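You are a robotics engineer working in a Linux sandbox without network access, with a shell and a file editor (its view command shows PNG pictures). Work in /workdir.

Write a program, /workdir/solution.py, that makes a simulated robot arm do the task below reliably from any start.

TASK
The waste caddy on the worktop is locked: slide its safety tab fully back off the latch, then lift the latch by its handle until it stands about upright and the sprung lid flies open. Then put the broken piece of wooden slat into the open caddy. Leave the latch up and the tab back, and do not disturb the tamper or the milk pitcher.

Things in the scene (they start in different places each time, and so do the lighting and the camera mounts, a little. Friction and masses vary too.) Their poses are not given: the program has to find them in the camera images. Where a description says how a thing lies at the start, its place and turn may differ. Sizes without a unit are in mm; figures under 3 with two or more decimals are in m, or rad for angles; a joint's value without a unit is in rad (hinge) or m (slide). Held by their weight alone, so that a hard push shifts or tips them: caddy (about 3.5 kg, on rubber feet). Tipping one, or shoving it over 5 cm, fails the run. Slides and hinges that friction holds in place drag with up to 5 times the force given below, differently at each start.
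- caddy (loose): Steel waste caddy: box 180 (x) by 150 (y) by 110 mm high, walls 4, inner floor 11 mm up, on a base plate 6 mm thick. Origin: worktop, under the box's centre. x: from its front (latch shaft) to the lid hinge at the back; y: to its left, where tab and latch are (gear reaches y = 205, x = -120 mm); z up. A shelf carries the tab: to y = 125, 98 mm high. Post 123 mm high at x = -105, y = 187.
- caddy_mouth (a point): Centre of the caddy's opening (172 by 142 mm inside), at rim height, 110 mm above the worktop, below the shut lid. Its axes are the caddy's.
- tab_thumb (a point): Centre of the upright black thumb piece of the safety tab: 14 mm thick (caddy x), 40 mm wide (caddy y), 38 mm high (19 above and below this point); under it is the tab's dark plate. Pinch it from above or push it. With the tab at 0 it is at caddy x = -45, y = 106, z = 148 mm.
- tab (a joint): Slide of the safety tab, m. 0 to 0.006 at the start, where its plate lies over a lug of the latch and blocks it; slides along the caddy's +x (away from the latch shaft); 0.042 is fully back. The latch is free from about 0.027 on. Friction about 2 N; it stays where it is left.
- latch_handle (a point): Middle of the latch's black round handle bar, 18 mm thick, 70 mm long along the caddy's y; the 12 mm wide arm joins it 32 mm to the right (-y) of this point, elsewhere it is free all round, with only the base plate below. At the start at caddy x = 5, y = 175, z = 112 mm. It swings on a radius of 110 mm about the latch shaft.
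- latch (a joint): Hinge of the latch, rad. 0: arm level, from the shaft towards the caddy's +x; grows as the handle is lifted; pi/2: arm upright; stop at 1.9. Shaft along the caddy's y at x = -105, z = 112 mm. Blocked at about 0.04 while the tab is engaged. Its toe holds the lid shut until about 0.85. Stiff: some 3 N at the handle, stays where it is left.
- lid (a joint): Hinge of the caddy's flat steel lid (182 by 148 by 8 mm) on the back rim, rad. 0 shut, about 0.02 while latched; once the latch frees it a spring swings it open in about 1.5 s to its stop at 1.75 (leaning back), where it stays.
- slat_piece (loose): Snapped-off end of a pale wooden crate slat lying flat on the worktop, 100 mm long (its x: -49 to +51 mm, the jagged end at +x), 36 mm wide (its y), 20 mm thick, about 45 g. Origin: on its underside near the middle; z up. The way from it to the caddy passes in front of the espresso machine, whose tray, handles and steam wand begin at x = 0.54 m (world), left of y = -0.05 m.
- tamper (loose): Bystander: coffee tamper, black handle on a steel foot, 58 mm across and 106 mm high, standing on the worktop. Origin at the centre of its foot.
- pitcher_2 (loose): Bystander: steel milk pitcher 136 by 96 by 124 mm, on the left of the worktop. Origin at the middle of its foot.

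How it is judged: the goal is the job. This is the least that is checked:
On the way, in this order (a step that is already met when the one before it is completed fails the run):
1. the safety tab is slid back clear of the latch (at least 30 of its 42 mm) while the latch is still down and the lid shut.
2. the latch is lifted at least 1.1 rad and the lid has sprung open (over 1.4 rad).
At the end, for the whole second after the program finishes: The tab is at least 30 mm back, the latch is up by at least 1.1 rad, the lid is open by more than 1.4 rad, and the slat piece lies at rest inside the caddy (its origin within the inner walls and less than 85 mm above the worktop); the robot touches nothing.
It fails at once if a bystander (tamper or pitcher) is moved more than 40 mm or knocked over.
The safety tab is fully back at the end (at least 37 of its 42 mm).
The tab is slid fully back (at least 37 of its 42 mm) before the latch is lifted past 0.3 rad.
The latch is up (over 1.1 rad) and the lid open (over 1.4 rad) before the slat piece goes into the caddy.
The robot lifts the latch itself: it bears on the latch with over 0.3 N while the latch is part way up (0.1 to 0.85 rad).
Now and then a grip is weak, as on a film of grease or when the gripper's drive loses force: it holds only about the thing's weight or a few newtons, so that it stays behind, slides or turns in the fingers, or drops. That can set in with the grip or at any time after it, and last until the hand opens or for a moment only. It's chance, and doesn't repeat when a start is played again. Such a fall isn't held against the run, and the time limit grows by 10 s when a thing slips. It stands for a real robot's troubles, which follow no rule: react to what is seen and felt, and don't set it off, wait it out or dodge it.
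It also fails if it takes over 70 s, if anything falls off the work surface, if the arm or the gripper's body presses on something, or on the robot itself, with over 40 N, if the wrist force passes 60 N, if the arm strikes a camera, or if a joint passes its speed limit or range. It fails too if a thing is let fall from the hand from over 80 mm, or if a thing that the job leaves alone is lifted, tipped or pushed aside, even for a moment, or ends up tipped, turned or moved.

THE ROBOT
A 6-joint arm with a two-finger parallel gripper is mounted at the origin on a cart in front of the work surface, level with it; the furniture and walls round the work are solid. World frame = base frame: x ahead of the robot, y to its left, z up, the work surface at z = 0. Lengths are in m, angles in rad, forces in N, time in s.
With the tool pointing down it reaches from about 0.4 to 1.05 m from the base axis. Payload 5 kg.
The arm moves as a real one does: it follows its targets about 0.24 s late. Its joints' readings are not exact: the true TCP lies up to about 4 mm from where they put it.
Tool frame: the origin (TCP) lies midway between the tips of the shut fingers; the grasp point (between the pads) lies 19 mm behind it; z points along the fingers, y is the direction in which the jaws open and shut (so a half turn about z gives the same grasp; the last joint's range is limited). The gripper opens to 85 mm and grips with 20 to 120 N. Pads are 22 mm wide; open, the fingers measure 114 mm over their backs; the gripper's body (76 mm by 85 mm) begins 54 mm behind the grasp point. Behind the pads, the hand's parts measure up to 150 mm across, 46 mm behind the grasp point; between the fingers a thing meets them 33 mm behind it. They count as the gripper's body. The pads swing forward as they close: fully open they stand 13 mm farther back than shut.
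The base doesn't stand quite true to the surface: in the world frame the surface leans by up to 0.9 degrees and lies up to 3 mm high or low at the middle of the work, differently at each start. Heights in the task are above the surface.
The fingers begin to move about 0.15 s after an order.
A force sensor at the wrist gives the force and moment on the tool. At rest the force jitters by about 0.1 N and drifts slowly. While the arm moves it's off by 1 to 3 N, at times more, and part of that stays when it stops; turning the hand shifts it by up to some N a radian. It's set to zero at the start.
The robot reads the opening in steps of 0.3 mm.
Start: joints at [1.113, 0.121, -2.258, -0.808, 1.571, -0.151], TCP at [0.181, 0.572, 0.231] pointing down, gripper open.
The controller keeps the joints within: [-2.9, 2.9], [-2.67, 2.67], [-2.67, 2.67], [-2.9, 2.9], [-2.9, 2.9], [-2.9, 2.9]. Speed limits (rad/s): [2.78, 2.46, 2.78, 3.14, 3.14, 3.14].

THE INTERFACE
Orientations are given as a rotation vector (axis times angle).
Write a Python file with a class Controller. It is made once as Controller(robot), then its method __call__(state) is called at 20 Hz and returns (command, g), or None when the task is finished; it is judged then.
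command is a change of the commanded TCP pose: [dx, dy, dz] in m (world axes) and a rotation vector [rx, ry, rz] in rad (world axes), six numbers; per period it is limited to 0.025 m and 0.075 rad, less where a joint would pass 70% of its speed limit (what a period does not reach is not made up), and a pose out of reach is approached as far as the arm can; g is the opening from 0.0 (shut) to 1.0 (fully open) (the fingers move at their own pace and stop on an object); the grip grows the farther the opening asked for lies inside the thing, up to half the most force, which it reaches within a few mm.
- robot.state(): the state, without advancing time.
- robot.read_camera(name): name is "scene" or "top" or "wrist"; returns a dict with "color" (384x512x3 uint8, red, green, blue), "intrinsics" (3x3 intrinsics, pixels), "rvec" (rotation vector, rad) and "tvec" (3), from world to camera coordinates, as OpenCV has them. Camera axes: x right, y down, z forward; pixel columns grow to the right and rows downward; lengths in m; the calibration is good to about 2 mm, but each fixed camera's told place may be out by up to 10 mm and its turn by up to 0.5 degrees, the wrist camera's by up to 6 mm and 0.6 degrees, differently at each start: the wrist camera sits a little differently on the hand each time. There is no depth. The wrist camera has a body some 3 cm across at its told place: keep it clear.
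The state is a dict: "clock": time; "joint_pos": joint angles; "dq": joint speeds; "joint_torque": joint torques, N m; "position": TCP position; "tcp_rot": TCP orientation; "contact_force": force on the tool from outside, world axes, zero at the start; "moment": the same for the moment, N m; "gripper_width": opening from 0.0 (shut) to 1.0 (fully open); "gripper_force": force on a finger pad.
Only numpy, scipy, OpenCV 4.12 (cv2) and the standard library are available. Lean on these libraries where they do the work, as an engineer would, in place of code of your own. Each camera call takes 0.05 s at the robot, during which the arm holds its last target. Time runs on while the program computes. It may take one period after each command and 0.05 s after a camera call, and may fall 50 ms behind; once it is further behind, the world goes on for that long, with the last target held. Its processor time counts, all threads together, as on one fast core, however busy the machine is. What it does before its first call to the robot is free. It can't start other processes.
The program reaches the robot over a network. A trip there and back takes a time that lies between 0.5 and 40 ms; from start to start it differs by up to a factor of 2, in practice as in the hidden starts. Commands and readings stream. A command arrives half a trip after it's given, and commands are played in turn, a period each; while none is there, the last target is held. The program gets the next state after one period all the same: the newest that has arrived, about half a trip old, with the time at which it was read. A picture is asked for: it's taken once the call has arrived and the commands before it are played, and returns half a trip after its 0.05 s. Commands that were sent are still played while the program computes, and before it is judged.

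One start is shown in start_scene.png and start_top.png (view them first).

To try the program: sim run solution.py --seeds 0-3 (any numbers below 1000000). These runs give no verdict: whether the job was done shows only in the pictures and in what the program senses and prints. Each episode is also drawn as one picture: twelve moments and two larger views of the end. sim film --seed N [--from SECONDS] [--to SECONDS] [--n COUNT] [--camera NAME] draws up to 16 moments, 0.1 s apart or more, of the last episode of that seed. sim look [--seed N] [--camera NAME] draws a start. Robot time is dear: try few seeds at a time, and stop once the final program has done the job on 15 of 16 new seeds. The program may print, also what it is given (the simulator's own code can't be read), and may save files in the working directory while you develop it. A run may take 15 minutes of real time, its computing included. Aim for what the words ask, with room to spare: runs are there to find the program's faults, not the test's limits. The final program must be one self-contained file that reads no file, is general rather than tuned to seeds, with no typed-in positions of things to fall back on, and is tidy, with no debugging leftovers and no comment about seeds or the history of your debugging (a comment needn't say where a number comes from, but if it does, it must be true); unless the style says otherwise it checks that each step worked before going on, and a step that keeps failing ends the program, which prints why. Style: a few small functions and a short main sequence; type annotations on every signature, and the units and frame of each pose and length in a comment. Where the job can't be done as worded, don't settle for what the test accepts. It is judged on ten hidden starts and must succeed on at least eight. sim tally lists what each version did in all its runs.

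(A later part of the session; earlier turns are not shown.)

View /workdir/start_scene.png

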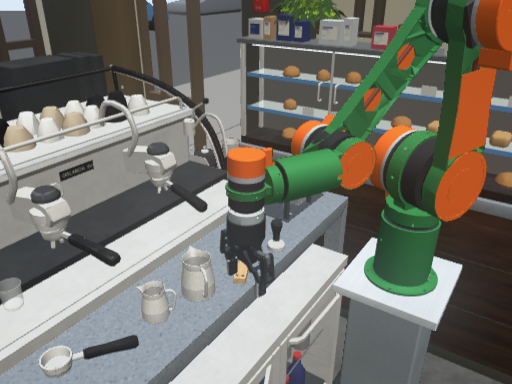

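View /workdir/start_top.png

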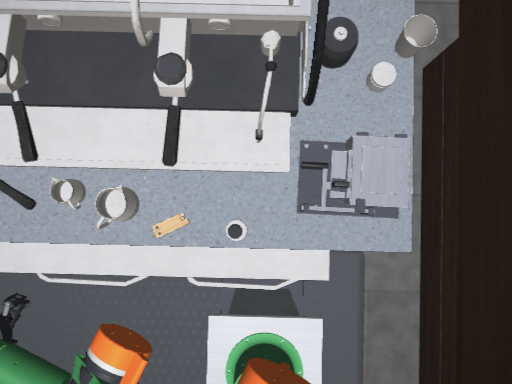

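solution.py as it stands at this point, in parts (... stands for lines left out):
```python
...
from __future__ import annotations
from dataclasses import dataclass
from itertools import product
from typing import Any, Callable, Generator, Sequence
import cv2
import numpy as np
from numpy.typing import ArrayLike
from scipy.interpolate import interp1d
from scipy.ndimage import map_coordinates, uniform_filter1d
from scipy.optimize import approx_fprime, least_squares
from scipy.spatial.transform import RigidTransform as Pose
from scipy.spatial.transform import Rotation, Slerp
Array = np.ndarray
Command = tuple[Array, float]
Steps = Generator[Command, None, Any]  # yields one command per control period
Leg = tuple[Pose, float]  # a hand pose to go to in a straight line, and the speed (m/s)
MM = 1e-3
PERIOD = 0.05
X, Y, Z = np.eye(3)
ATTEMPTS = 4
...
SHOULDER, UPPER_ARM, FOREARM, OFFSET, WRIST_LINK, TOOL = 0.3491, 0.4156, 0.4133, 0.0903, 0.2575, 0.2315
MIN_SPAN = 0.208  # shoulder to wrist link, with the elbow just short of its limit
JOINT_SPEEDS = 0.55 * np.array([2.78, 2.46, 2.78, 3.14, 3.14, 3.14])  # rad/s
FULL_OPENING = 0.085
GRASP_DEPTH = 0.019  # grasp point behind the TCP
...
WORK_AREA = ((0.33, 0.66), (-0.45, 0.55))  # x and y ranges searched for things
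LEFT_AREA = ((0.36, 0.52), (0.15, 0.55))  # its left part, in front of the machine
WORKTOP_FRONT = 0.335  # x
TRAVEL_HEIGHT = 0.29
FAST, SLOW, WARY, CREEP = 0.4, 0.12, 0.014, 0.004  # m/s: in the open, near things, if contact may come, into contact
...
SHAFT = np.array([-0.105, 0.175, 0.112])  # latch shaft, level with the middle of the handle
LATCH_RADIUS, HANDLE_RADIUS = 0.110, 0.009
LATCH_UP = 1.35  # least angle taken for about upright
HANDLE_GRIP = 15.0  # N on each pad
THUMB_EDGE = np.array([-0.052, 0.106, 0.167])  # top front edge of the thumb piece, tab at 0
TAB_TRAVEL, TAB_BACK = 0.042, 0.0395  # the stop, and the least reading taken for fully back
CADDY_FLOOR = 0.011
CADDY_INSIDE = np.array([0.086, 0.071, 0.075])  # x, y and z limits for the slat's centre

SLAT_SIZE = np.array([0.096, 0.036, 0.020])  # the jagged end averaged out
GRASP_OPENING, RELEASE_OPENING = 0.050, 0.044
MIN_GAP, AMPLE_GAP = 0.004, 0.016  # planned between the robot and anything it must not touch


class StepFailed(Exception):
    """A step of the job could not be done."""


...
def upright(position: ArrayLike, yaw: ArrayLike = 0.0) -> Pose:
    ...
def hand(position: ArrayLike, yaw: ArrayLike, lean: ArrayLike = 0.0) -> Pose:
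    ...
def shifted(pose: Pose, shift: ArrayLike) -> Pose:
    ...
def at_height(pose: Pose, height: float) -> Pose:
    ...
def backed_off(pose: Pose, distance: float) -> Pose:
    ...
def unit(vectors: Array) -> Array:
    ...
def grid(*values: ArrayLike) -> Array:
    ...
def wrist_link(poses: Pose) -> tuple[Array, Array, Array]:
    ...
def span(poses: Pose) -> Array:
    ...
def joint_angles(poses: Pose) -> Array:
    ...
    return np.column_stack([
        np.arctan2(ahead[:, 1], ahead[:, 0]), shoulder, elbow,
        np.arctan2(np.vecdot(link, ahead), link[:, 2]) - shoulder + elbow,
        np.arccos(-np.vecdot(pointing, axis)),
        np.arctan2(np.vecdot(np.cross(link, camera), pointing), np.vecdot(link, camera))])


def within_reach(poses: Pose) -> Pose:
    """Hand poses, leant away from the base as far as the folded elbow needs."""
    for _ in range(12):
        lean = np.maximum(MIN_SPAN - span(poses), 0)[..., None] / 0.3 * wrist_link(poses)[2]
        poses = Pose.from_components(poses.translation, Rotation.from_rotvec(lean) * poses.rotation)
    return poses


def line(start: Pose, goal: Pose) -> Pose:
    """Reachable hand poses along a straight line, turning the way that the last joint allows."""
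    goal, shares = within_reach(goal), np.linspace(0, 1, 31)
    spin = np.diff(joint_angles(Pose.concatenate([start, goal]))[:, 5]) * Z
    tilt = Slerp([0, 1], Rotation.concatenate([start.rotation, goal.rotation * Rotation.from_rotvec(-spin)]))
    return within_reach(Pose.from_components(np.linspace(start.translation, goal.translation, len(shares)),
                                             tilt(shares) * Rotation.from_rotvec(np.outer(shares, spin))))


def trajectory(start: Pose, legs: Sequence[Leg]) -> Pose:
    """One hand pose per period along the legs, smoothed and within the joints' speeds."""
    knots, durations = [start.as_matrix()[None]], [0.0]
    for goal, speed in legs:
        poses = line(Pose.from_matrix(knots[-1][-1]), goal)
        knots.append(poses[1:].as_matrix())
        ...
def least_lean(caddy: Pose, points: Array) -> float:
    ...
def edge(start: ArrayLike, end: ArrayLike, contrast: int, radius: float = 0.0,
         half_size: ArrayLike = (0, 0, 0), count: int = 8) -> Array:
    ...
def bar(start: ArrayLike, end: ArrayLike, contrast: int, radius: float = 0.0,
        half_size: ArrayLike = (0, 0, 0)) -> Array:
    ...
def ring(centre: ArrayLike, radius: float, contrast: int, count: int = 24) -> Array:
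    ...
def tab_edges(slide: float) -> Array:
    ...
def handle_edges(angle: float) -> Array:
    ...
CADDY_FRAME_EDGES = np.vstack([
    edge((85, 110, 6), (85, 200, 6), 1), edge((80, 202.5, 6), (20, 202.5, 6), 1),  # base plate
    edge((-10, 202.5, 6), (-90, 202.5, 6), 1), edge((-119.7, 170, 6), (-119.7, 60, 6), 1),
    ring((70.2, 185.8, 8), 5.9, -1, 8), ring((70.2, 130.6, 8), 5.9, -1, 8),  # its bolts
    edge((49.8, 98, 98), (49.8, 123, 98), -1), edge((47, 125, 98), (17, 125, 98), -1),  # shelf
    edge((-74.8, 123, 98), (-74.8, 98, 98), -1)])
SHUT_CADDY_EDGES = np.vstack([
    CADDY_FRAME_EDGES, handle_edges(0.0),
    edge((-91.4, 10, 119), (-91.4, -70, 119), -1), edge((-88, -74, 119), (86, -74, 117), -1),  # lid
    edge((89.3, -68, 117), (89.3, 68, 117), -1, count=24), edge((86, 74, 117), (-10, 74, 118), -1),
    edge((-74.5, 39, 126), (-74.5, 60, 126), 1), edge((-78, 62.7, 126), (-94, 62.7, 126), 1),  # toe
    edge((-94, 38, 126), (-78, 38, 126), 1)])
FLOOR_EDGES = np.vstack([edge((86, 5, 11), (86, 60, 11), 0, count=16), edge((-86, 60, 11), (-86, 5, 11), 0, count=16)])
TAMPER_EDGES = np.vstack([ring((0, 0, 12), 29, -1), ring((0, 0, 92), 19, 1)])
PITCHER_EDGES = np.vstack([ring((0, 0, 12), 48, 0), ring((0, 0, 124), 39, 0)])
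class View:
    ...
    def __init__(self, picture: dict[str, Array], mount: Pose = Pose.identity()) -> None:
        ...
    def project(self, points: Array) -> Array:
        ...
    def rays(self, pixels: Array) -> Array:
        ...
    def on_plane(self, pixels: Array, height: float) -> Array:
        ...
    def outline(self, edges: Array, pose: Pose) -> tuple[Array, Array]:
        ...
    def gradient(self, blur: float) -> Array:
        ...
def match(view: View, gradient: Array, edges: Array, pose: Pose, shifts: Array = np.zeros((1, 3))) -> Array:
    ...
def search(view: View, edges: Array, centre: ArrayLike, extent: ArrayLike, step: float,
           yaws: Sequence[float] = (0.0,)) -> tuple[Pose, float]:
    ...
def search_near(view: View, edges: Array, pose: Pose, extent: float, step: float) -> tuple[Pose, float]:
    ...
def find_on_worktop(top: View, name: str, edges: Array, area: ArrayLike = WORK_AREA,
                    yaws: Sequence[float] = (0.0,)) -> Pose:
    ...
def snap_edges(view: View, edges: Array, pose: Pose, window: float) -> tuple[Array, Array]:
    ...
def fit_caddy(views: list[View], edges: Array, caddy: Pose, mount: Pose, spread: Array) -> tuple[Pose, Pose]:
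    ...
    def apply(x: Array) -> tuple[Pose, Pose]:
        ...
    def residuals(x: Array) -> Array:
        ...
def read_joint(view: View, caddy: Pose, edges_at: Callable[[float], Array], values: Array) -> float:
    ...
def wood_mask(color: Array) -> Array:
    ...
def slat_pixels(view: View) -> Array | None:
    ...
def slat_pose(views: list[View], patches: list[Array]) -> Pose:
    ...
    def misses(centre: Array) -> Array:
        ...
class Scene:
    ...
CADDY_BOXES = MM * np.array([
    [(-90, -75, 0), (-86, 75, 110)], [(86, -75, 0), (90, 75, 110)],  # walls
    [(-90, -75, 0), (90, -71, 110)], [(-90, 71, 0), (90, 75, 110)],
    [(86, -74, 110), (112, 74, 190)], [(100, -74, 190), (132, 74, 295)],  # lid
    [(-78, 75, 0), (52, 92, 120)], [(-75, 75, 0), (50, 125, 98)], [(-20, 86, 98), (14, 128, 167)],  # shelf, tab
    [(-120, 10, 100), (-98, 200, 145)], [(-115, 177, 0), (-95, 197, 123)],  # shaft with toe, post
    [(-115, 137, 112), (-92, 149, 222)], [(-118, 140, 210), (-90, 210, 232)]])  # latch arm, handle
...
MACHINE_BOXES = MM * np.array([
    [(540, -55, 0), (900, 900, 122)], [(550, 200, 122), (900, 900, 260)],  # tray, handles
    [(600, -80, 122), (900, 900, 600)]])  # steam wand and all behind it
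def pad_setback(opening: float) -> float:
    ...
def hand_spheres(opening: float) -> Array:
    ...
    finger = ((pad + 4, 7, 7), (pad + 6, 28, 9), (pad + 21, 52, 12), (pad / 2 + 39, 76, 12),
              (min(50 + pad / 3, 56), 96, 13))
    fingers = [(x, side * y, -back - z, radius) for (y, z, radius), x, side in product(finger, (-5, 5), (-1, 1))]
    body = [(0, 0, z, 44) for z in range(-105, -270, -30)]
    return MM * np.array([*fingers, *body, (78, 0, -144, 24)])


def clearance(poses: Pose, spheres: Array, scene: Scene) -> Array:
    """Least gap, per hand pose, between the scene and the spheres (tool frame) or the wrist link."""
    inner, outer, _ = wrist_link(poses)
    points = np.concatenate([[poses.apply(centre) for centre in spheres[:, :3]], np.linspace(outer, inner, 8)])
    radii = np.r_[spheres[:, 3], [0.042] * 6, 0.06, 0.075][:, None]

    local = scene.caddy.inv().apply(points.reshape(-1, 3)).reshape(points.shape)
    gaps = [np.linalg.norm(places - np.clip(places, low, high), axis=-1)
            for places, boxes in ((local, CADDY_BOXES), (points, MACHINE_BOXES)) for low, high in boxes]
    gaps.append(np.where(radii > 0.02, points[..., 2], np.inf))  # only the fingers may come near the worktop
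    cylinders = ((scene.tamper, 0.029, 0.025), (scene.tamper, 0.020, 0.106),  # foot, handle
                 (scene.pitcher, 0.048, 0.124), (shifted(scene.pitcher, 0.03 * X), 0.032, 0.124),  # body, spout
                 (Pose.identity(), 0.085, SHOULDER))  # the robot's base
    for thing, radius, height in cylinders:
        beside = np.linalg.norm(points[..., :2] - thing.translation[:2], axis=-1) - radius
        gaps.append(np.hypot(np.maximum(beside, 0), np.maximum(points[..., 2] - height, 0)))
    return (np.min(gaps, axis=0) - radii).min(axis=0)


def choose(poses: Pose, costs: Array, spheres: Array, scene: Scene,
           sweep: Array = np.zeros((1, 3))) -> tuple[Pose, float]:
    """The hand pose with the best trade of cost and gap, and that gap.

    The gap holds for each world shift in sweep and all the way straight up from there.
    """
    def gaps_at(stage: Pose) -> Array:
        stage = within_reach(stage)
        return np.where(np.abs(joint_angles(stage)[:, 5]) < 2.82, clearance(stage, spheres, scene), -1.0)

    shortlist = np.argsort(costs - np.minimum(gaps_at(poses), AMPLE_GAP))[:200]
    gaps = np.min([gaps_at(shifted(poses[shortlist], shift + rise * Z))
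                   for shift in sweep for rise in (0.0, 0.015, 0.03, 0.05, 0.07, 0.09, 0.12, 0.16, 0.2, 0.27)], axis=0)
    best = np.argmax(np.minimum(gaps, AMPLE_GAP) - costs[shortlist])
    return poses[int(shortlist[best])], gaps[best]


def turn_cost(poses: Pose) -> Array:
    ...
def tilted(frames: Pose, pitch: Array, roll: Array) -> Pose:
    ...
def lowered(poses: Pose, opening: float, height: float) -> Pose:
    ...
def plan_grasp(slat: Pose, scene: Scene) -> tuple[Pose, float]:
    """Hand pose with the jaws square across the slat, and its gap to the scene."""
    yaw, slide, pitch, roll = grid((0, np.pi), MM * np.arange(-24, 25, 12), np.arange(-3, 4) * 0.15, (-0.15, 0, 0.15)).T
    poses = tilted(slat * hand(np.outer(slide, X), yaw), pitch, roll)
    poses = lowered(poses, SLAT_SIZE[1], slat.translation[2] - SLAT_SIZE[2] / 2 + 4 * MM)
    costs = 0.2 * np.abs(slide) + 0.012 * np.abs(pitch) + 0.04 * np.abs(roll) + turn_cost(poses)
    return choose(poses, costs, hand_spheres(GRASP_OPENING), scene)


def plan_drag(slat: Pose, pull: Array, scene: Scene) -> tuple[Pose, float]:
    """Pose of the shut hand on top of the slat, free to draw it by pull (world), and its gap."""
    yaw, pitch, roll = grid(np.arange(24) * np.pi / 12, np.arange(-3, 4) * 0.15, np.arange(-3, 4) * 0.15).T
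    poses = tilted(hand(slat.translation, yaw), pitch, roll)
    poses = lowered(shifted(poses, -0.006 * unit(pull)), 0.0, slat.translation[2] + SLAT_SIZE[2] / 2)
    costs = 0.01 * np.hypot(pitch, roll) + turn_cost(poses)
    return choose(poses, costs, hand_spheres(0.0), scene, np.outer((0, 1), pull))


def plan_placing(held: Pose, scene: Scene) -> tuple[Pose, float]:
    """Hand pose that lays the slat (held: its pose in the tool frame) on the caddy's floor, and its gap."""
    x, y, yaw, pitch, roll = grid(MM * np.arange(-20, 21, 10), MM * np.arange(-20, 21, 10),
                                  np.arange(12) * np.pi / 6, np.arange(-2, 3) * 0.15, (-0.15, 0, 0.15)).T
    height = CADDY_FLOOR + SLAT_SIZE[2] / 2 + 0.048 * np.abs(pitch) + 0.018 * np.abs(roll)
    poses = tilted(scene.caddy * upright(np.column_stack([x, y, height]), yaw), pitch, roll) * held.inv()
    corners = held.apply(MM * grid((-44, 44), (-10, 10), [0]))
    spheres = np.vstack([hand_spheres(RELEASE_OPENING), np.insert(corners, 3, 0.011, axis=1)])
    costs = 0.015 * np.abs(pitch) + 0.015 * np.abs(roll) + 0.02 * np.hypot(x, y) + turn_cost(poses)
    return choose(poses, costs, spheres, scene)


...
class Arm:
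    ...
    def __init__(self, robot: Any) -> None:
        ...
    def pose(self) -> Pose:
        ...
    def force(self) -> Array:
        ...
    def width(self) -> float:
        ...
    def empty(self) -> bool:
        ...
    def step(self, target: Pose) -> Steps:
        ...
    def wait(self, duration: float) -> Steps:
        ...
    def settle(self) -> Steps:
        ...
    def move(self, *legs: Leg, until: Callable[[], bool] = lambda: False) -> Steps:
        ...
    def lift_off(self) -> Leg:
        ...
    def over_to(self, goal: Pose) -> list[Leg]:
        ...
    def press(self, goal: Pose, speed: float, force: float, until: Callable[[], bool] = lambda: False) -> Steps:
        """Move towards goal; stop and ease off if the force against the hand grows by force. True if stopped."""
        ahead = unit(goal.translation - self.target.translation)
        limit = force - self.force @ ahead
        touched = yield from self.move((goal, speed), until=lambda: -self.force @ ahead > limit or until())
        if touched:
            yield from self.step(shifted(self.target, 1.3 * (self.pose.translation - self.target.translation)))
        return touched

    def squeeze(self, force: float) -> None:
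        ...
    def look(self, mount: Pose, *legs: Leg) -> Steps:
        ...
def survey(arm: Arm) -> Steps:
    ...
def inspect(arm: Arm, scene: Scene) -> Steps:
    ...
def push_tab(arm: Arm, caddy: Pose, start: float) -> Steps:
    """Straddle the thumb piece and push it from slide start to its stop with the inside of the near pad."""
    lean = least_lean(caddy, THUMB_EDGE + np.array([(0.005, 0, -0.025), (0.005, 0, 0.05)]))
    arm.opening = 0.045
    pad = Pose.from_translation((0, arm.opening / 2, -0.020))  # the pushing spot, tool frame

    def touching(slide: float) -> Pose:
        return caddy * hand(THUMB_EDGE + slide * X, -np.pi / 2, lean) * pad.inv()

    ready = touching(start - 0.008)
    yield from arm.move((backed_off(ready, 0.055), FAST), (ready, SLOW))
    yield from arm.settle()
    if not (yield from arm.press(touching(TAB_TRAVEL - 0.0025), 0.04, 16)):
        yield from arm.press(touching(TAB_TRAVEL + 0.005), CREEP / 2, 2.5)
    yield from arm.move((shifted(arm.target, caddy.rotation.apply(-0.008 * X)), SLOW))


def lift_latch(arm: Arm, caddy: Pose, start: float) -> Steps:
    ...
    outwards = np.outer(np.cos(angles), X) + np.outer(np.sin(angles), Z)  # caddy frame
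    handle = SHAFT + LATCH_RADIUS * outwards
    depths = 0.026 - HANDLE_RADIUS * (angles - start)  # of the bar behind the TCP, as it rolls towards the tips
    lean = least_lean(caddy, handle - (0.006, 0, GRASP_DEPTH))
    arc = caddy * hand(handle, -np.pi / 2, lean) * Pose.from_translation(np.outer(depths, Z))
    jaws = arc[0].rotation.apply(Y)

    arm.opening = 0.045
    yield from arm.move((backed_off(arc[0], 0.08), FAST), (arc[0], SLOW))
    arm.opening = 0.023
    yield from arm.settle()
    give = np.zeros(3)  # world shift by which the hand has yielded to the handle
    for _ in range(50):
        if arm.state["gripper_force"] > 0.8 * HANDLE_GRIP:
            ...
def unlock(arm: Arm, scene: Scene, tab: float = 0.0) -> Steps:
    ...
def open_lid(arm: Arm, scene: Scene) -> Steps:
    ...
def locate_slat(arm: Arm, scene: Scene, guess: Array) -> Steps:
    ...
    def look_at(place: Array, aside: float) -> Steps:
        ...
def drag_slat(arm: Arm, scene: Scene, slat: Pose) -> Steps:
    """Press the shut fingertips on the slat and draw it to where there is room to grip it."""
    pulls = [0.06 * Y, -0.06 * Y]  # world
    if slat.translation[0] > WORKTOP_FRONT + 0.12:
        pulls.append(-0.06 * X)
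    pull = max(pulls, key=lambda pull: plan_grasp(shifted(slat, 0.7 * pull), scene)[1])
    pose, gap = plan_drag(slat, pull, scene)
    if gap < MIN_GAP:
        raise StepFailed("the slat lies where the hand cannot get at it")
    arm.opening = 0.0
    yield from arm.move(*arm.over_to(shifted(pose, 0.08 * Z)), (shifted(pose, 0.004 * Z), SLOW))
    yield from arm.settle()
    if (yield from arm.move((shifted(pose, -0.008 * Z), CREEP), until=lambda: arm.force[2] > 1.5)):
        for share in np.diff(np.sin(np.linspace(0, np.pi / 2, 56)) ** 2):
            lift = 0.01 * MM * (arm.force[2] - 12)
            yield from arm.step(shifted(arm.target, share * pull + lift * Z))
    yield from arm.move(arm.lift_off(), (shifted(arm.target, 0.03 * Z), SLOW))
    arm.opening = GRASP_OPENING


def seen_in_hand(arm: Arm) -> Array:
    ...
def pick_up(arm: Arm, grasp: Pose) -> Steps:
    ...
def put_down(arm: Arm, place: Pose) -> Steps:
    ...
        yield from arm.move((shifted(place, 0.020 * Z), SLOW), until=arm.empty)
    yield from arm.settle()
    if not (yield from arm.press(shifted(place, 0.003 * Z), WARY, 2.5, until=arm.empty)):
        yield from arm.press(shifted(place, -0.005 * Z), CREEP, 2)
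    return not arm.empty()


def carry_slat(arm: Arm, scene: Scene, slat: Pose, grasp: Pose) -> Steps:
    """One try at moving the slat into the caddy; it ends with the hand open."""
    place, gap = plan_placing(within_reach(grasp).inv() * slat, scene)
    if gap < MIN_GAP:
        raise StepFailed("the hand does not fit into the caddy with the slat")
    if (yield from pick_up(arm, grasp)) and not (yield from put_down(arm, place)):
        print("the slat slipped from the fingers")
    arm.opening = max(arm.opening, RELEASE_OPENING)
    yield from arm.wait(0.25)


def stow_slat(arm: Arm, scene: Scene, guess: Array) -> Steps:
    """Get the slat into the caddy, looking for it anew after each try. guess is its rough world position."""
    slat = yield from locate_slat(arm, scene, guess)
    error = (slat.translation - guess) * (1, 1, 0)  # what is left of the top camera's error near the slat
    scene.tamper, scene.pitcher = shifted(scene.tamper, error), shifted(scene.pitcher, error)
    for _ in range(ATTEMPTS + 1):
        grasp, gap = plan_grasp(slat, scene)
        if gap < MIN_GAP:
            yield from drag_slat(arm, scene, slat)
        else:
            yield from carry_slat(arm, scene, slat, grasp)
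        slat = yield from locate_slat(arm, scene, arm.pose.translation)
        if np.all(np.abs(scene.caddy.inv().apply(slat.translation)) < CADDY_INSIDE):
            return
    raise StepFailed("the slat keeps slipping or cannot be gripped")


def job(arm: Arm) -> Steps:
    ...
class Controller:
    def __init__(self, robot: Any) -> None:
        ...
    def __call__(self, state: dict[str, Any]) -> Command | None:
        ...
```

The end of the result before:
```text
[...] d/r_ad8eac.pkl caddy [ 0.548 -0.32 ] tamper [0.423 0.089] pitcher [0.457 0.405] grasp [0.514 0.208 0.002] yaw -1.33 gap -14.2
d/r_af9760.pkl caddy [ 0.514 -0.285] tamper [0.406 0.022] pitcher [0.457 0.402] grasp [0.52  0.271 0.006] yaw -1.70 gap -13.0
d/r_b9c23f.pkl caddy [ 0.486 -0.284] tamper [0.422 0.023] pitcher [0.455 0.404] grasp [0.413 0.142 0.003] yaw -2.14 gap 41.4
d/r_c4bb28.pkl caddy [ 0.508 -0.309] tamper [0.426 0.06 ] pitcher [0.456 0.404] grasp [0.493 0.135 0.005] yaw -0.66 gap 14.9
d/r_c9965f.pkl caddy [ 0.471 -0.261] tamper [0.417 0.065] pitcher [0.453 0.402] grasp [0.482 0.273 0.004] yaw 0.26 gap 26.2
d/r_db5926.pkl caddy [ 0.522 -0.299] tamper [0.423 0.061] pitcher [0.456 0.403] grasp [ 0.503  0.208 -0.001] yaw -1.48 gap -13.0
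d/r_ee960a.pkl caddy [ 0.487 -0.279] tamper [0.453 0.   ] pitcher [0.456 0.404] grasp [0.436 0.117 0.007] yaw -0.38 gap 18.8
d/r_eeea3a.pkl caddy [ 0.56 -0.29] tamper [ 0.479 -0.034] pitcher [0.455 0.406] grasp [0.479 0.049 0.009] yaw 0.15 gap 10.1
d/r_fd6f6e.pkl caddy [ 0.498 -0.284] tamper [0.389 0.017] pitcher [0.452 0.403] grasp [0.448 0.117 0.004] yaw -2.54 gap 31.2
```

```bash
cd /workdir && python3 - <<'E'
s=open('solution.py').read()
def rep(a,b):
    global s
    assert s.count(a)==1,a
    s=s.replace(a,b)
rep(s[s.index('def within_reach('):s.index('def line(')],'''def within_reach(poses: Pose) -> Pose:
    """Hand poses, leant away from the base as far as the folded elbow needs.

    The least lean fades out steadily beyond the zone that needs it, so that no path jumps on entering it.
    """
    for _ in range(3):
        inner, _, axis = wrist_link(poses)
        link, shoulder = (np.cross(axis, end - poses.translation) for end in (inner, SHOULDER * Z))  # arm's plane
        a, b = np.linalg.norm(link, axis=-1), np.linalg.norm(shoulder, axis=-1)
        cosine = (a**2 + b**2 - MIN_SPAN**2) / (2 * a * b)
        least = np.arccos(np.minimum(cosine, 0.998)) - 16 * np.maximum(cosine - 0.998, 0)
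        angle = np.arctan2(np.vecdot(np.cross(shoulder, link), axis), np.vecdot(shoulder, link))
        lean = Rotation.from_rotvec(np.maximum(least - angle, 0)[..., None] * axis)
        poses = Pose.from_components(poses.translation, lean * poses.rotation)
    return poses


''')
rep(s[s.index('def clearance('):s.index('def choose(')],'''def scene_gap(points: Array, radii: Array, scene: Scene) -> Array:
    """Least gap between the scene and each of N sets of M spheres (world centres M x N x 3, radii M x 1)."""
    local = scene.caddy.inv().apply(points.reshape(-1, 3)).reshape(points.shape)
    gaps = [np.linalg.norm(places - np.clip(places, low, high), axis=-1)
            for places, boxes in ((local, CADDY_BOXES), (points, MACHINE_BOXES)) for low, high in boxes]
    gaps.append(np.where(radii > 0.02, points[..., 2], np.inf))  # only small parts may come near the worktop
    cylinders = ((scene.tamper, 0.029, 0.025), (scene.tamper, 0.020, 0.106),  # foot, handle
                 (scene.pitcher, 0.048, 0.124), (shifted(scene.pitcher, 0.03 * X), 0.032, 0.124),  # body, spout
                 (Pose.identity(), 0.085, SHOULDER))  # the robot's base
    for thing, radius, height in cylinders:
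        beside = np.linalg.norm(points[..., :2] - thing.translation[:2], axis=-1) - radius
        gaps.append(np.hypot(np.maximum(beside, 0), np.maximum(points[..., 2] - height, 0)))
    return (np.min(gaps, axis=0) - radii).min(axis=0)


def clearance(poses: Pose, spheres: Array, scene: Scene) -> Array:
    """Least gap, per hand pose, between the scene and the spheres (tool frame) or the wrist link."""
    inner, outer, _ = wrist_link(poses)
    points = np.concatenate([[poses.apply(centre) for centre in spheres[:, :3]], np.linspace(outer, inner, 8)])
    return scene_gap(points, np.r_[spheres[:, 3], [0.042] * 6, 0.06, 0.075][:, None], scene)


''')
rep('''    poses = tilted(slat * hand(np.outer(slide, X), yaw), pitch, roll)
''','''    poses = within_reach(tilted(slat * hand(np.outer(slide, X), yaw), pitch, roll))
''')
rep(s[s.index('def plan_drag('):s.index('def plan_placing(')],'''def plan_touch(slat: Pose, pull: Array, scene: Scene) -> tuple[Pose, float]:
    """Pose of the shut hand on top of the slat, free to draw it by pull (world) and lift off, and its gap."""
    yaw, pitch, roll = grid(np.arange(24) * np.pi / 12, np.arange(-3, 4) * 0.15, np.arange(-3, 4) * 0.15).T
    poses = tilted(hand(slat.translation - 0.004 * unit(pull), yaw), pitch, roll)
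    for shift in (0.025 * Z, 0.025 * Z + pull):  # so that the hand need not turn while it touches
        poses = shifted(within_reach(shifted(poses, shift)), -shift)
    poses = lowered(poses, 0.0, slat.translation[2] + SLAT_SIZE[2] / 2)
    costs = 0.01 * np.hypot(pitch, roll) + turn_cost(poses)
    return choose(poses, costs, hand_spheres(0.0), scene, np.outer((0, 1), pull))


def plan_drag(slat: Pose, scene: Scene) -> tuple[Pose, Array]:
    """Hand pose on the slat, and the world shift that draws it to where there is most room to grip it."""
    outline = slat.apply(grid(np.linspace(-0.05, 0.05, 7), (-0.018, 0.018), [0]))

    def room(pull: Array) -> float:
        way = outline[:, None] + np.outer((0.5, 1.0), pull)
        slat_gap = scene_gap(way, np.full((len(outline), 1), 0.006), scene).min()
        if slat_gap < MIN_GAP or slat.translation[0] + pull[0] < WORKTOP_FRONT + 0.05:
            return -np.inf
        return min(slat_gap, plan_grasp(shifted(slat, 0.9 * pull), scene)[1], AMPLE_GAP)

    rooms = np.array([room(pull) for pull in PULLS])
    for best in np.argsort(-rooms, kind="stable")[:np.count_nonzero(rooms > MIN_GAP)]:
        pose, gap = plan_touch(slat, PULLS[best], scene)
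        if gap > MIN_GAP:
            return pose, PULLS[best]
    raise StepFailed("the slat lies where the hand cannot get at it")


''')
rep('''MIN_GAP, AMPLE_GAP''','''PULLS = MM * np.array([(-35, 0, 0), (-50, 0, 0), (-35, 35, 0), (-35, -35, 0), (-30, 75, 0), (0, 50, 0), (0, -50, 0)])
MIN_GAP, AMPLE_GAP''')
rep(s[s.index('    pulls = [0.06 * Y'):s.index('    arm.opening = 0.0\n    yield from arm.move(*arm.over_to(shifted(pose, 0.08')],'''    pose, pull = plan_drag(slat, scene)
''')
rep('''        for share in np.diff(np.sin(np.linspace(0, np.pi / 2, 56)) ** 2):
''','''        for share in np.diff(np.sin(np.linspace(0, np.pi / 2, 20 + int(np.linalg.norm(pull) / 0.0016))) ** 2):
''')
rep('''            yield from self.step(shifted(self.target, 1.3 * (self.pose.translation - self.target.translation)))
''','''            lag = (self.target.translation - self.pose.translation) @ ahead
            yield from self.step(shifted(self.target, -1.3 * max(lag, 0.0) * ahead))
''')
open('solution.py','w').write(s)
E
cat > mc2.py <<'E'
import sys,time,importlib,numpy as np
S=importlib.import_module(sys.argv[3] if len(sys.argv)>3 else 'solution');globals().update(vars(S))if 0 else None
from scipy.spatial.transform import RigidTransform as Pose,Rotation
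np.set_printoptions(precision=3,suppress=True,linewidth=190)
X,Y,Z=np.eye(3);LIM=np.array([2.78,2.46,2.78,3.14,3.14,3.14])
def episode(sc,sl):
    W={'slat':sl,'held':None}
    start=S.within_reach(sc.caddy*S.hand((-0.02,0.14,0.30),-np.pi/2))
    def st(p,f=np.zeros(3),w=.045):return dict(position=p.translation,tcp_rot=p.rotation.as_rotvec(),contact_force=f,dq=np.zeros(6),gripper_width=w/.085,gripper_force=0)
    class R:
        def state(s):return st(start)
        def read_camera(s,n):return None
    class V:
        def __init__(s,*a):pass
        def on_plane(s,p,h):return W['slat'].translation[None]
    S.View=V;S.slat_pixels=lambda v:1;S.slat_pose=lambda *a:W['slat'];S.seen_in_hand=lambda a:np.zeros(2)
    arm=S.Arm(R());arm.opening=.045;g=S.stow_slat(arm,sc,sl.translation);T=[];O=[];N=[];C=[];msg='';prev=start;t0=time.process_time()
    try:
        for c,o in g:
            names=[];h=g
            while h is not None:names.append(h.gi_code.co_name);h=h.gi_yieldfrom
            p=arm.target;f=np.zeros(3);w=arm.opening
            if 'drag_slat' in names and w==0:
                pen=.02-(p.translation[2]-(S.lowered(Pose.concatenate([p]),0.,0.).translation[0,2]))
                f=Z*max(pen,0)*20e3
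                if pen>0:W['slat']=S.shifted(W['slat'],c[:3]*(1,1,0))
            if 'carry_slat' in names and w==0:
                w=.036
                if W['held'] is None:W['held']=p.inv()*W['slat']
                if 'put_down' in names:
                    W['slat']=p*W['held']
                    if 'press' in names:f=Z*20e3*max(.011-W['slat'].apply(S.grid(*np.outer(S.SLAT_SIZE,(-.5,.5))))[:,2].min(),0)
            arm.state=st(p,f,w);T.append(p.as_matrix());O.append(w);C.append(c);N.append(names[1])
    except S.StepFailed as e:msg=str(e)
    P=Pose.from_matrix(np.array(T));C=np.array(C);O=np.array(O);q=S.joint_angles(P);gap=np.zeros(len(O))
    for o in np.unique(O):gap[O==o]=S.clearance(P[O==o],S.hand_spheres(o),sc)
    dq=(abs(np.diff(q,axis=0))/.05/LIM).max(1);rot=np.linalg.norm(C[:,3:],axis=1)
    return dict(msg=msg,drag='drag_slat' in N,t=len(T)*.05,rot=rot.max(),dq=dq.max(),span=S.span(P).min(),q6=abs(q[:,5]).max(),gap=gap.min(),where=N[gap.argmin()],gz=P.translation[gap.argmin(),2],wdq=N[dq.argmax()],zdq=P.translation[dq.argmax(),2]),P,N,gap
def layouts(seed,n):
    rng=np.random.default_rng(seed)
    for i in range(n):
        while 1:
            s=np.array([rng.uniform(.39,.52) if i%2 else rng.uniform(.48,.52),rng.uniform(.05,.31),.01]);t=np.array([rng.uniform(.37,.485),rng.uniform(-.035,.09),0])
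            yaw=rng.uniform(-1.57,1.57) if i%2 else np.pi/2+rng.uniform(-.7,.7)
            if np.linalg.norm((s-t)[:2])>.088 and s[0]+.05*abs(np.cos(yaw))+.018*abs(np.sin(yaw))<.543:break
        yield S.Scene(S.upright((rng.uniform(.465,.57),rng.uniform(-.32,-.255),0),rng.uniform(-.2,.22)),S.upright(t),S.upright((.455,.404,0)),Pose.identity()),S.upright(s,yaw)
if __name__=='__main__':
    A=[]
    for i,(sc,sl) in enumerate(layouts(int(sys.argv[1]),int(sys.argv[2]))):
        r,*_=episode(sc,sl);A.append(r)
        if r['msg'] or r['rot']>.0745 or r['dq']>.69 or r['gap']<.003 or r['span']<.2 or r['q6']>2.89:
            print(i,sl.translation[:2],'%.2f'%sl.rotation.as_rotvec()[2],sc.tamper.translation[:2],{k:round(float(v),4) if isinstance(v,float) else v for k,v in r.items()},flush=True)
    print('n',len(A),'drags',sum(r['drag'] for r in A),'t',np.percentile([r['t'] for r in A],[0,50,100]),'dq',max(r['dq'] for r in A))
E
export OMP_NUM_THREADS=1 OPENBLAS_NUM_THREADS=1
(python3 mc2.py 1 30 v_3000 > mc1.txt 2>&1 & python3 mc2.py 1 30 > mc2.txt 2>&1 & python3 mc2.py 2 30 > mc3.txt 2>&1 & python3 mc2.py 3 30 > mc4.txt 2>&1; wait); tail -n 30 mc[1-4].txt
```

```text
==> mc1.txt <==
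0 [0.5   0.297] 1.31 [0.387 0.084] {'msg': '', 'drag': True, 't': 30.0, 'rot': 0.07, 'dq': 0.7582, 'span': 0.2079, 'q6': 2.2569, 'gap': 0.0147, 'where': 'carry_slat', 'gz': 0.0206, 'wdq': 'locate_slat', 'zdq': 0.1803}
2 [0.502 0.122] 1.59 [0.388 0.086] {'msg': '', 'drag': True, 't': 29.35, 'rot': 0.224, 'dq': 3.7351, 'span': 0.206, 'q6': 1.8127, 'gap': 0.0125, 'where': 'locate_slat', 'gz': 0.0576, 'wdq': 'locate_slat', 'zdq': 0.095}
4 [0.504 0.118] 1.59 [0.467 0.029] {'msg': '', 'drag': True, 't': 30.65, 'rot': 0.111, 'dq': 1.8839, 'span': 0.2056, 'q6': 1.6417, 'gap': 0.0084, 'where': 'carry_slat', 'gz': 0.0276, 'wdq': 'locate_slat', 'zdq': 0.0549}
6 [0.515 0.173] 1.77 [ 0.402 -0.034] {'msg': '', 'drag': True, 't': 29.3, 'rot': 0.1884, 'dq': 3.2727, 'span': 0.2064, 'q6': 1.9696, 'gap': 0.0069, 'where': 'locate_slat', 'gz': 0.2927, 'wdq': 'locate_slat', 'zdq': 0.1152}
8 [0.513 0.066] 1.40 [ 0.465 -0.014] {'msg': '', 'drag': True, 't': 31.05, 'rot': 0.202, 'dq': 3.3727, 'span': 0.2019, 'q6': 1.8102, 'gap': 0.0113, 'where': 'drag_slat', 'gz': 0.1031, 'wdq': 'locate_slat', 'zdq': 0.0817}
10 [0.494 0.191] 1.21 [0.393 0.09 ] {'msg': '', 'drag': False, 't': 21.75, 'rot': 0.07, 'dq': 0.8652, 'span': 0.208, 'q6': 2.0123, 'gap': 0.0116, 'where': 'carry_slat', 'gz': 0.0599, 'wdq': 'carry_slat', 'zdq': 0.1098}
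12 [0.514 0.239] 1.39 [0.412 0.021] {'msg': '', 'drag': True, 't': 30.15, 'rot': 0.0756, 'dq': 1.4412, 'span': 0.2075, 'q6': 2.0805, 'gap': 0.0117, 'where': 'drag_slat', 'gz': 0.1029, 'wdq': 'locate_slat', 'zdq': 0.1567}
15 [0.441 0.303] 0.07 [0.442 0.052] {'msg': '', 'drag': False, 't': 20.0, 'rot': 0.07, 'dq': 0.705, 'span': 0.208, 'q6': 1.9362, 'gap': 0.0086, 'where': 'carry_slat', 'gz': 0.0404, 'wdq': 'carry_slat', 'zdq': 0.1497}
16 [0.488 0.307] 1.77 [0.457 0.01 ] {'msg': '', 'drag': True, 't': 30.05, 'rot': 0.0639, 'dq': 1.0006, 'span': 0.2079, 'q6': 2.0907, 'gap': 0.013, 'where': 'carry_slat', 'gz': 0.0177, 'wdq': 'locate_slat', 'zdq': 0.1625}
18 [0.481 0.129] 2.06 [ 0.485 -0.002] {'msg': '', 'drag': False, 't': 19.2, 'rot': 0.0685, 'dq': 0.5722, 'span': 0.2204, 'q6': 1.8485, 'gap': 0.0006, 'where': 'carry_slat', 'gz': 0.29, 'wdq': 'carry_slat', 'zdq': 0.1981}
22 [0.491 0.085] 1.14 [ 0.375 -0.013] {'msg': '', 'drag': False, 't': 19.65, 'rot': 0.07, 'dq': 0.7802, 'span': 0.208, 'q6': 2.0098, 'gap': 0.0099, 'where': 'carry_slat', 'gz': 0.0668, 'wdq': 'carry_slat', 'zdq': 0.0604}
23 [0.514 0.257] 1.38 [0.447 0.071] {'msg': '', 'drag': True, 't': 30.25, 'rot': 0.07, 'dq': 0.8519, 'span': 0.2078, 'q6': 2.1052, 'gap': 0.0113, 'where': 'drag_slat', 'gz': 0.1063, 'wdq': 'locate_slat', 'zdq': 0.1825}
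24 [0.484 0.206] 1.27 [ 0.4   -0.002] {'msg': '', 'drag': False, 't': 18.75, 'rot': 0.0573, 'dq': 0.6935, 'span': 0.208, 'q6': 2.0316, 'gap': 0.011, 'where': 'carry_slat', 'gz': 0.0319, 'wdq': 'carry_slat', 'zdq': 0.1161}
26 [0.51  0.138] 1.35 [0.385 0.013] {'msg': '', 'drag': True, 't': 29.8, 'rot': 0.3088, 'dq': 5.2454, 'span': 0.2074, 'q6': 1.9895, 'gap': -0.0045, 'where': 'locate_slat', 'gz': 0.29, 'wdq': 'locate_slat', 'zdq': 0.1145}
28 [0.487 0.122] 1.57 [0.433 0.035] {'msg': '', 'drag': True, 't': 29.25, 'rot': 0.07, 'dq': 1.0821, 'span': 0.2068, 'q6': 1.6459, 'gap': 0.0099, 'where': 'carry_slat', 'gz': 0.0276, 'wdq': 'drag_slat', 'zdq': 0.021}
n 30 drags 10 t [18.55 19.75 31.05] dq 5.24544664505161

==> mc2.txt <==
0 [0.5   0.297] 1.31 [0.387 0.084] {'msg': '', 'drag': True, 't': 30.0, 'rot': 0.0699, 'dq': 0.7521, 'span': 0.208, 'q6': 2.1164, 'gap': 0.0173, 'where': 'carry_slat', 'gz': 0.0076, 'wdq': 'locate_slat', 'zdq': 0.1817}
6 [0.515 0.173] 1.77 [ 0.402 -0.034] {'msg': '', 'drag': True, 't': 29.25, 'rot': 0.0587, 'dq': 0.7388, 'span': 0.208, 'q6': 1.9696, 'gap': 0.0069, 'where': 'locate_slat', 'gz': 0.2927, 'wdq': 'locate_slat', 'zdq': 0.124}
8 [0.513 0.066] 1.40 [ 0.465 -0.014] {'msg': '', 'drag': True, 't': 28.95, 'rot': 0.0653, 'dq': 0.7344, 'span': 0.208, 'q6': 1.8102, 'gap': 0.0101, 'where': 'carry_slat', 'gz': 0.0081, 'wdq': 'locate_slat', 'zdq': 0.0923}
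10 [0.494 0.191] 1.21 [0.393 0.09 ] {'msg': '', 'drag': False, 't': 21.65, 'rot': 0.07, 'dq': 0.831, 'span': 0.208, 'q6': 2.0123, 'gap': 0.0116, 'where': 'carry_slat', 'gz': 0.0654, 'wdq': 'carry_slat', 'zdq': 0.1099}
12 [0.514 0.239] 1.39 [0.412 0.021] {'msg': '', 'drag': True, 't': 30.25, 'rot': 0.0699, 'dq': 0.7889, 'span': 0.208, 'q6': 2.0805, 'gap': 0.0137, 'where': 'drag_slat', 'gz': 0.1037, 'wdq': 'locate_slat', 'zdq': 0.1737}
15 [0.441 0.303] 0.07 [0.442 0.052] {'msg': '', 'drag': False, 't': 20.0, 'rot': 0.07, 'dq': 0.7048, 'span': 0.208, 'q6': 1.9362, 'gap': 0.0086, 'where': 'carry_slat', 'gz': 0.0404, 'wdq': 'carry_slat', 'zdq': 0.1496}
18 [0.481 0.129] 2.06 [ 0.485 -0.002] {'msg': '', 'drag': False, 't': 19.2, 'rot': 0.0685, 'dq': 0.5722, 'span': 0.2204, 'q6': 1.8485, 'gap': 0.0006, 'where': 'carry_slat', 'gz': 0.29, 'wdq': 'carry_slat', 'zdq': 0.1981}
22 [0.491 0.085] 1.14 [ 0.375 -0.013] {'msg': '', 'drag': False, 't': 19.65, 'rot': 0.07, 'dq': 0.7359, 'span': 0.208, 'q6': 2.0098, 'gap': 0.0099, 'where': 'carry_slat', 'gz': 0.0668, 'wdq': 'carry_slat', 'zdq': 0.0599}
23 [0.514 0.257] 1.38 [0.447 0.071] {'msg': '', 'drag': True, 't': 30.05, 'rot': 0.07, 'dq': 0.764, 'span': 0.208, 'q6': 2.129, 'gap': 0.0133, 'where': 'drag_slat', 'gz': 0.107, 'wdq': 'locate_slat', 'zdq': 0.2075}
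26 [0.51  0.138] 1.35 [0.385 0.013] {'msg': '', 'drag': True, 't': 29.9, 'rot': 0.07, 'dq': 0.7281, 'span': 0.208, 'q6': 1.9895, 'gap': -0.0045, 'where': 'locate_slat', 'gz': 0.29, 'wdq': 'locate_slat', 'zdq': 0.0705}
n 30 drags 10 t [18.55 19.75 30.25] dq 0.8310344818209958

==> mc3.txt <==
2 [0.499 0.23 ] 1.15 [ 0.382 -0.022] {'msg': '', 'drag': False, 't': 19.25, 'rot': 0.0699, 'dq': 0.8191, 'span': 0.208, 'q6': 2.1769, 'gap': 0.0097, 'where': 'carry_slat', 'gz': 0.0324, 'wdq': 'carry_slat', 'zdq': 0.1411}
4 [0.513 0.179] 1.60 [0.45  0.007] {'msg': '', 'drag': True, 't': 29.5, 'rot': 0.0638, 'dq': 0.7329, 'span': 0.208, 'q6': 2.083, 'gap': 0.0141, 'where': 'drag_slat', 'gz': 0.0278, 'wdq': 'locate_slat', 'zdq': 0.1267}
8 [0.505 0.182] 1.84 [ 0.481 -0.007] {'msg': '', 'drag': True, 't': 29.45, 'rot': 0.07, 'dq': 0.8949, 'span': 0.208, 'q6': 1.9795, 'gap': 0.0166, 'where': 'carry_slat', 'gz': 0.0065, 'wdq': 'locate_slat', 'zdq': 0.1182}
9 [0.511 0.254] -1.54 [0.371 0.002] {'msg': '', 'drag': True, 't': 29.95, 'rot': 0.07, 'dq': 0.7237, 'span': 0.208, 'q6': 2.1988, 'gap': -0.0059, 'where': 'locate_slat', 'gz': 0.29, 'wdq': 'locate_slat', 'zdq': 0.1812}
10 [0.495 0.186] 1.16 [ 0.371 -0.017] {'msg': '', 'drag': False, 't': 19.1, 'rot': 0.0699, 'dq': 0.8297, 'span': 0.208, 'q6': 2.0596, 'gap': 0.0097, 'where': 'carry_slat', 'gz': 0.0324, 'wdq': 'carry_slat', 'zdq': 0.0932}
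14 [0.488 0.193] 0.88 [ 0.403 -0.022] {'msg': '', 'drag': False, 't': 19.1, 'rot': 0.0699, 'dq': 0.7952, 'span': 0.208, 'q6': 2.3775, 'gap': -0.0091, 'where': 'locate_slat', 'gz': 0.2904, 'wdq': 'carry_slat', 'zdq': 0.122}
16 [0.494 0.231] 1.69 [0.38  0.024] {'msg': '', 'drag': True, 't': 28.65, 'rot': 0.0556, 'dq': 0.752, 'span': 0.208, 'q6': 1.8125, 'gap': 0.0082, 'where': 'carry_slat', 'gz': 0.0276, 'wdq': 'locate_slat', 'zdq': 0.1431}
18 [0.518 0.09 ] 1.56 [0.43 0.05] {'msg': 'the slat lies where the hand cannot get at it', 'drag': False, 't': 2.45, 'rot': 0.0, 'dq': 0.2701, 'span': 0.2787, 'q6': 1.5614, 'gap': 0.0224, 'where': 'locate_slat', 'gz': 0.2927, 'wdq': 'locate_slat', 'zdq': 0.29}
22 [0.491 0.241] 1.32 [0.377 0.001] {'msg': '', 'drag': False, 't': 19.2, 'rot': 0.0532, 'dq': 0.816, 'span': 0.208, 'q6': 2.1724, 'gap': 0.0097, 'where': 'carry_slat', 'gz': 0.0324, 'wdq': 'carry_slat', 'zdq': 0.1445}
26 [0.504 0.288] 1.79 [0.476 0.025] {'msg': '', 'drag': True, 't': 29.5, 'rot': 0.0653, 'dq': 0.7423, 'span': 0.208, 'q6': 2.0848, 'gap': 0.016, 'where': 'carry_slat', 'gz': 0.0321, 'wdq': 'locate_slat', 'zdq': 0.1686}
27 [0.484 0.194] 1.42 [0.443 0.026] {'msg': '', 'drag': False, 't': 18.9, 'rot': 0.051, 'dq': 0.7132, 'span': 0.208, 'q6': 1.9062, 'gap': 0.0067, 'where': 'carry_slat', 'gz': 0.0097, 'wdq': 'carry_slat', 'zdq': 0.1346}
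28 [0.482 0.173] 1.80 [0.468 0.061] {'msg': '', 'drag': False, 't': 18.55, 'rot': 0.0664, 'dq': 0.5704, 'span': 0.2357, 'q6': 1.9941, 'gap': -0.0036, 'where': 'locate_slat', 'gz': 0.2916, 'wdq': 'carry_slat', 'zdq': 0.1694}
n 30 drags 8 t [ 2.45  19.175 29.95 ] dq 0.8949385091425364

==> mc4.txt <==
0 [0.497 0.175] 1.03 [0.388 0.057] {'msg': '', 'drag': False, 't': 20.25, 'rot': 0.07, 'dq': 0.8321, 'span': 0.208, 'q6': 1.9106, 'gap': 0.0096, 'where': 'carry_slat', 'gz': 0.0733, 'wdq': 'carry_slat', 'zdq': 0.0874}
1 [0.466 0.242] 0.47 [0.48  0.001] {'msg': '', 'drag': False, 't': 20.85, 'rot': 0.07, 'dq': 0.7121, 'span': 0.208, 'q6': 2.2088, 'gap': 0.0014, 'where': 'locate_slat', 'gz': 0.29, 'wdq': 'carry_slat', 'zdq': 0.1695}
2 [0.519 0.128] 1.69 [0.406 0.076] {'msg': '', 'drag': True, 't': 29.2, 'rot': 0.0641, 'dq': 0.7481, 'span': 0.208, 'q6': 1.9917, 'gap': 0.0093, 'where': 'drag_slat', 'gz': 0.1108, 'wdq': 'locate_slat', 'zdq': 0.115}
3 [0.482 0.147] 1.35 [0.38  0.048] {'msg': '', 'drag': False, 't': 18.35, 'rot': 0.0399, 'dq': 0.8474, 'span': 0.208, 'q6': 1.9168, 'gap': 0.0109, 'where': 'carry_slat', 'gz': 0.0666, 'wdq': 'carry_slat', 'zdq': 0.0737}
4 [0.51  0.238] 1.79 [0.395 0.069] {'msg': '', 'drag': True, 't': 29.35, 'rot': 0.0698, 'dq': 0.8001, 'span': 0.208, 'q6': 2.018, 'gap': 0.0141, 'where': 'carry_slat', 'gz': 0.0222, 'wdq': 'locate_slat', 'zdq': 0.1531}
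7 [0.487 0.246] -0.92 [0.435 0.08 ] {'msg': '', 'drag': False, 't': 19.25, 'rot': 0.0697, 'dq': 0.5654, 'span': 0.2402, 'q6': 1.8045, 'gap': 0.0003, 'where': 'carry_slat', 'gz': 0.29, 'wdq': 'carry_slat', 'zdq': 0.1273}
10 [0.507 0.146] 1.81 [0.438 0.049] {'msg': '', 'drag': True, 't': 29.2, 'rot': 0.07, 'dq': 0.7587, 'span': 0.208, 'q6': 1.9557, 'gap': 0.0139, 'where': 'carry_slat', 'gz': 0.0065, 'wdq': 'locate_slat', 'zdq': 0.0924}
12 [0.499 0.139] 1.32 [0.4   0.036] {'msg': '', 'drag': False, 't': 18.55, 'rot': 0.0531, 'dq': 0.9369, 'span': 0.208, 'q6': 2.2308, 'gap': 0.0001, 'where': 'carry_slat', 'gz': 0.0668, 'wdq': 'carry_slat', 'zdq': 0.0851}
14 [0.493 0.101] 1.08 [ 0.477 -0.005] {'msg': '', 'drag': False, 't': 18.25, 'rot': 0.05, 'dq': 0.8226, 'span': 0.208, 'q6': 2.0282, 'gap': 0.0112, 'where': 'carry_slat', 'gz': 0.0659, 'wdq': 'carry_slat', 'zdq': 0.0718}
15 [0.46  0.294] 0.53 [0.384 0.017] {'msg': '', 'drag': False, 't': 20.75, 'rot': 0.07, 'dq': 0.5691, 'span': 0.2224, 'q6': 2.2358, 'gap': -0.013, 'where': 'locate_slat', 'gz': 0.2927, 'wdq': 'carry_slat', 'zdq': 0.2119}
18 [0.503 0.301] 1.95 [0.37  0.008] {'msg': '', 'drag': True, 't': 29.35, 'rot': 0.0599, 'dq': 0.7845, 'span': 0.208, 'q6': 2.0147, 'gap': 0.0153, 'where': 'carry_slat', 'gz': 0.0044, 'wdq': 'locate_slat', 'zdq': 0.19}
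20 [0.506 0.217] 1.88 [0.415 0.01 ] {'msg': '', 'drag': True, 't': 29.45, 'rot': 0.0697, 'dq': 0.7605, 'span': 0.208, 'q6': 1.796, 'gap': 0.0107, 'where': 'carry_slat', 'gz': 0.0276, 'wdq': 'locate_slat', 'zdq': 0.12}
22 [0.515 0.105] 1.73 [ 0.432 -0.014] {'msg': '', 'drag': True, 't': 29.0, 'rot': 0.0659, 'dq': 0.7352, 'span': 0.208, 'q6': 1.9054, 'gap': -0.0103, 'where': 'locate_slat', 'gz': 0.2916, 'wdq': 'drag_slat', 'zdq': 0.2396}
26 [0.5   0.208] 1.57 [ 0.435 -0.011] {'msg': '', 'drag': True, 't': 29.05, 'rot': 0.07, 'dq': 0.6503, 'span': 0.208, 'q6': 2.1401, 'gap': -0.013, 'where': 'locate_slat', 'gz': 0.2916, 'wdq': 'locate_slat', 'zdq': 0.1512}
27 [0.476 0.135] 0.93 [ 0.386 -0.018] {'msg': '', 'drag': False, 't': 18.55, 'rot': 0.0699, 'dq': 0.828, 'span': 0.208, 'q6': 2.2141, 'gap': -0.0018, 'where': 'locate_slat', 'gz': 0.2904, 'wdq': 'carry_slat', 'zdq': 0.0724}
28 [0.5   0.266] 1.17 [ 0.456 -0.027] {'msg': '', 'drag': False, 't': 19.25, 'rot': 0.0689, 'dq': 0.7349, 'span': 0.208, 'q6': 2.2368, 'gap': 0.0097, 'where': 'carry_slat', 'gz': 0.0324, 'wdq': 'carry_slat', 'zdq': 0.2175}
n 30 drags 9 t [18.15  19.425 29.55 ] dq 0.9368589131238713
```

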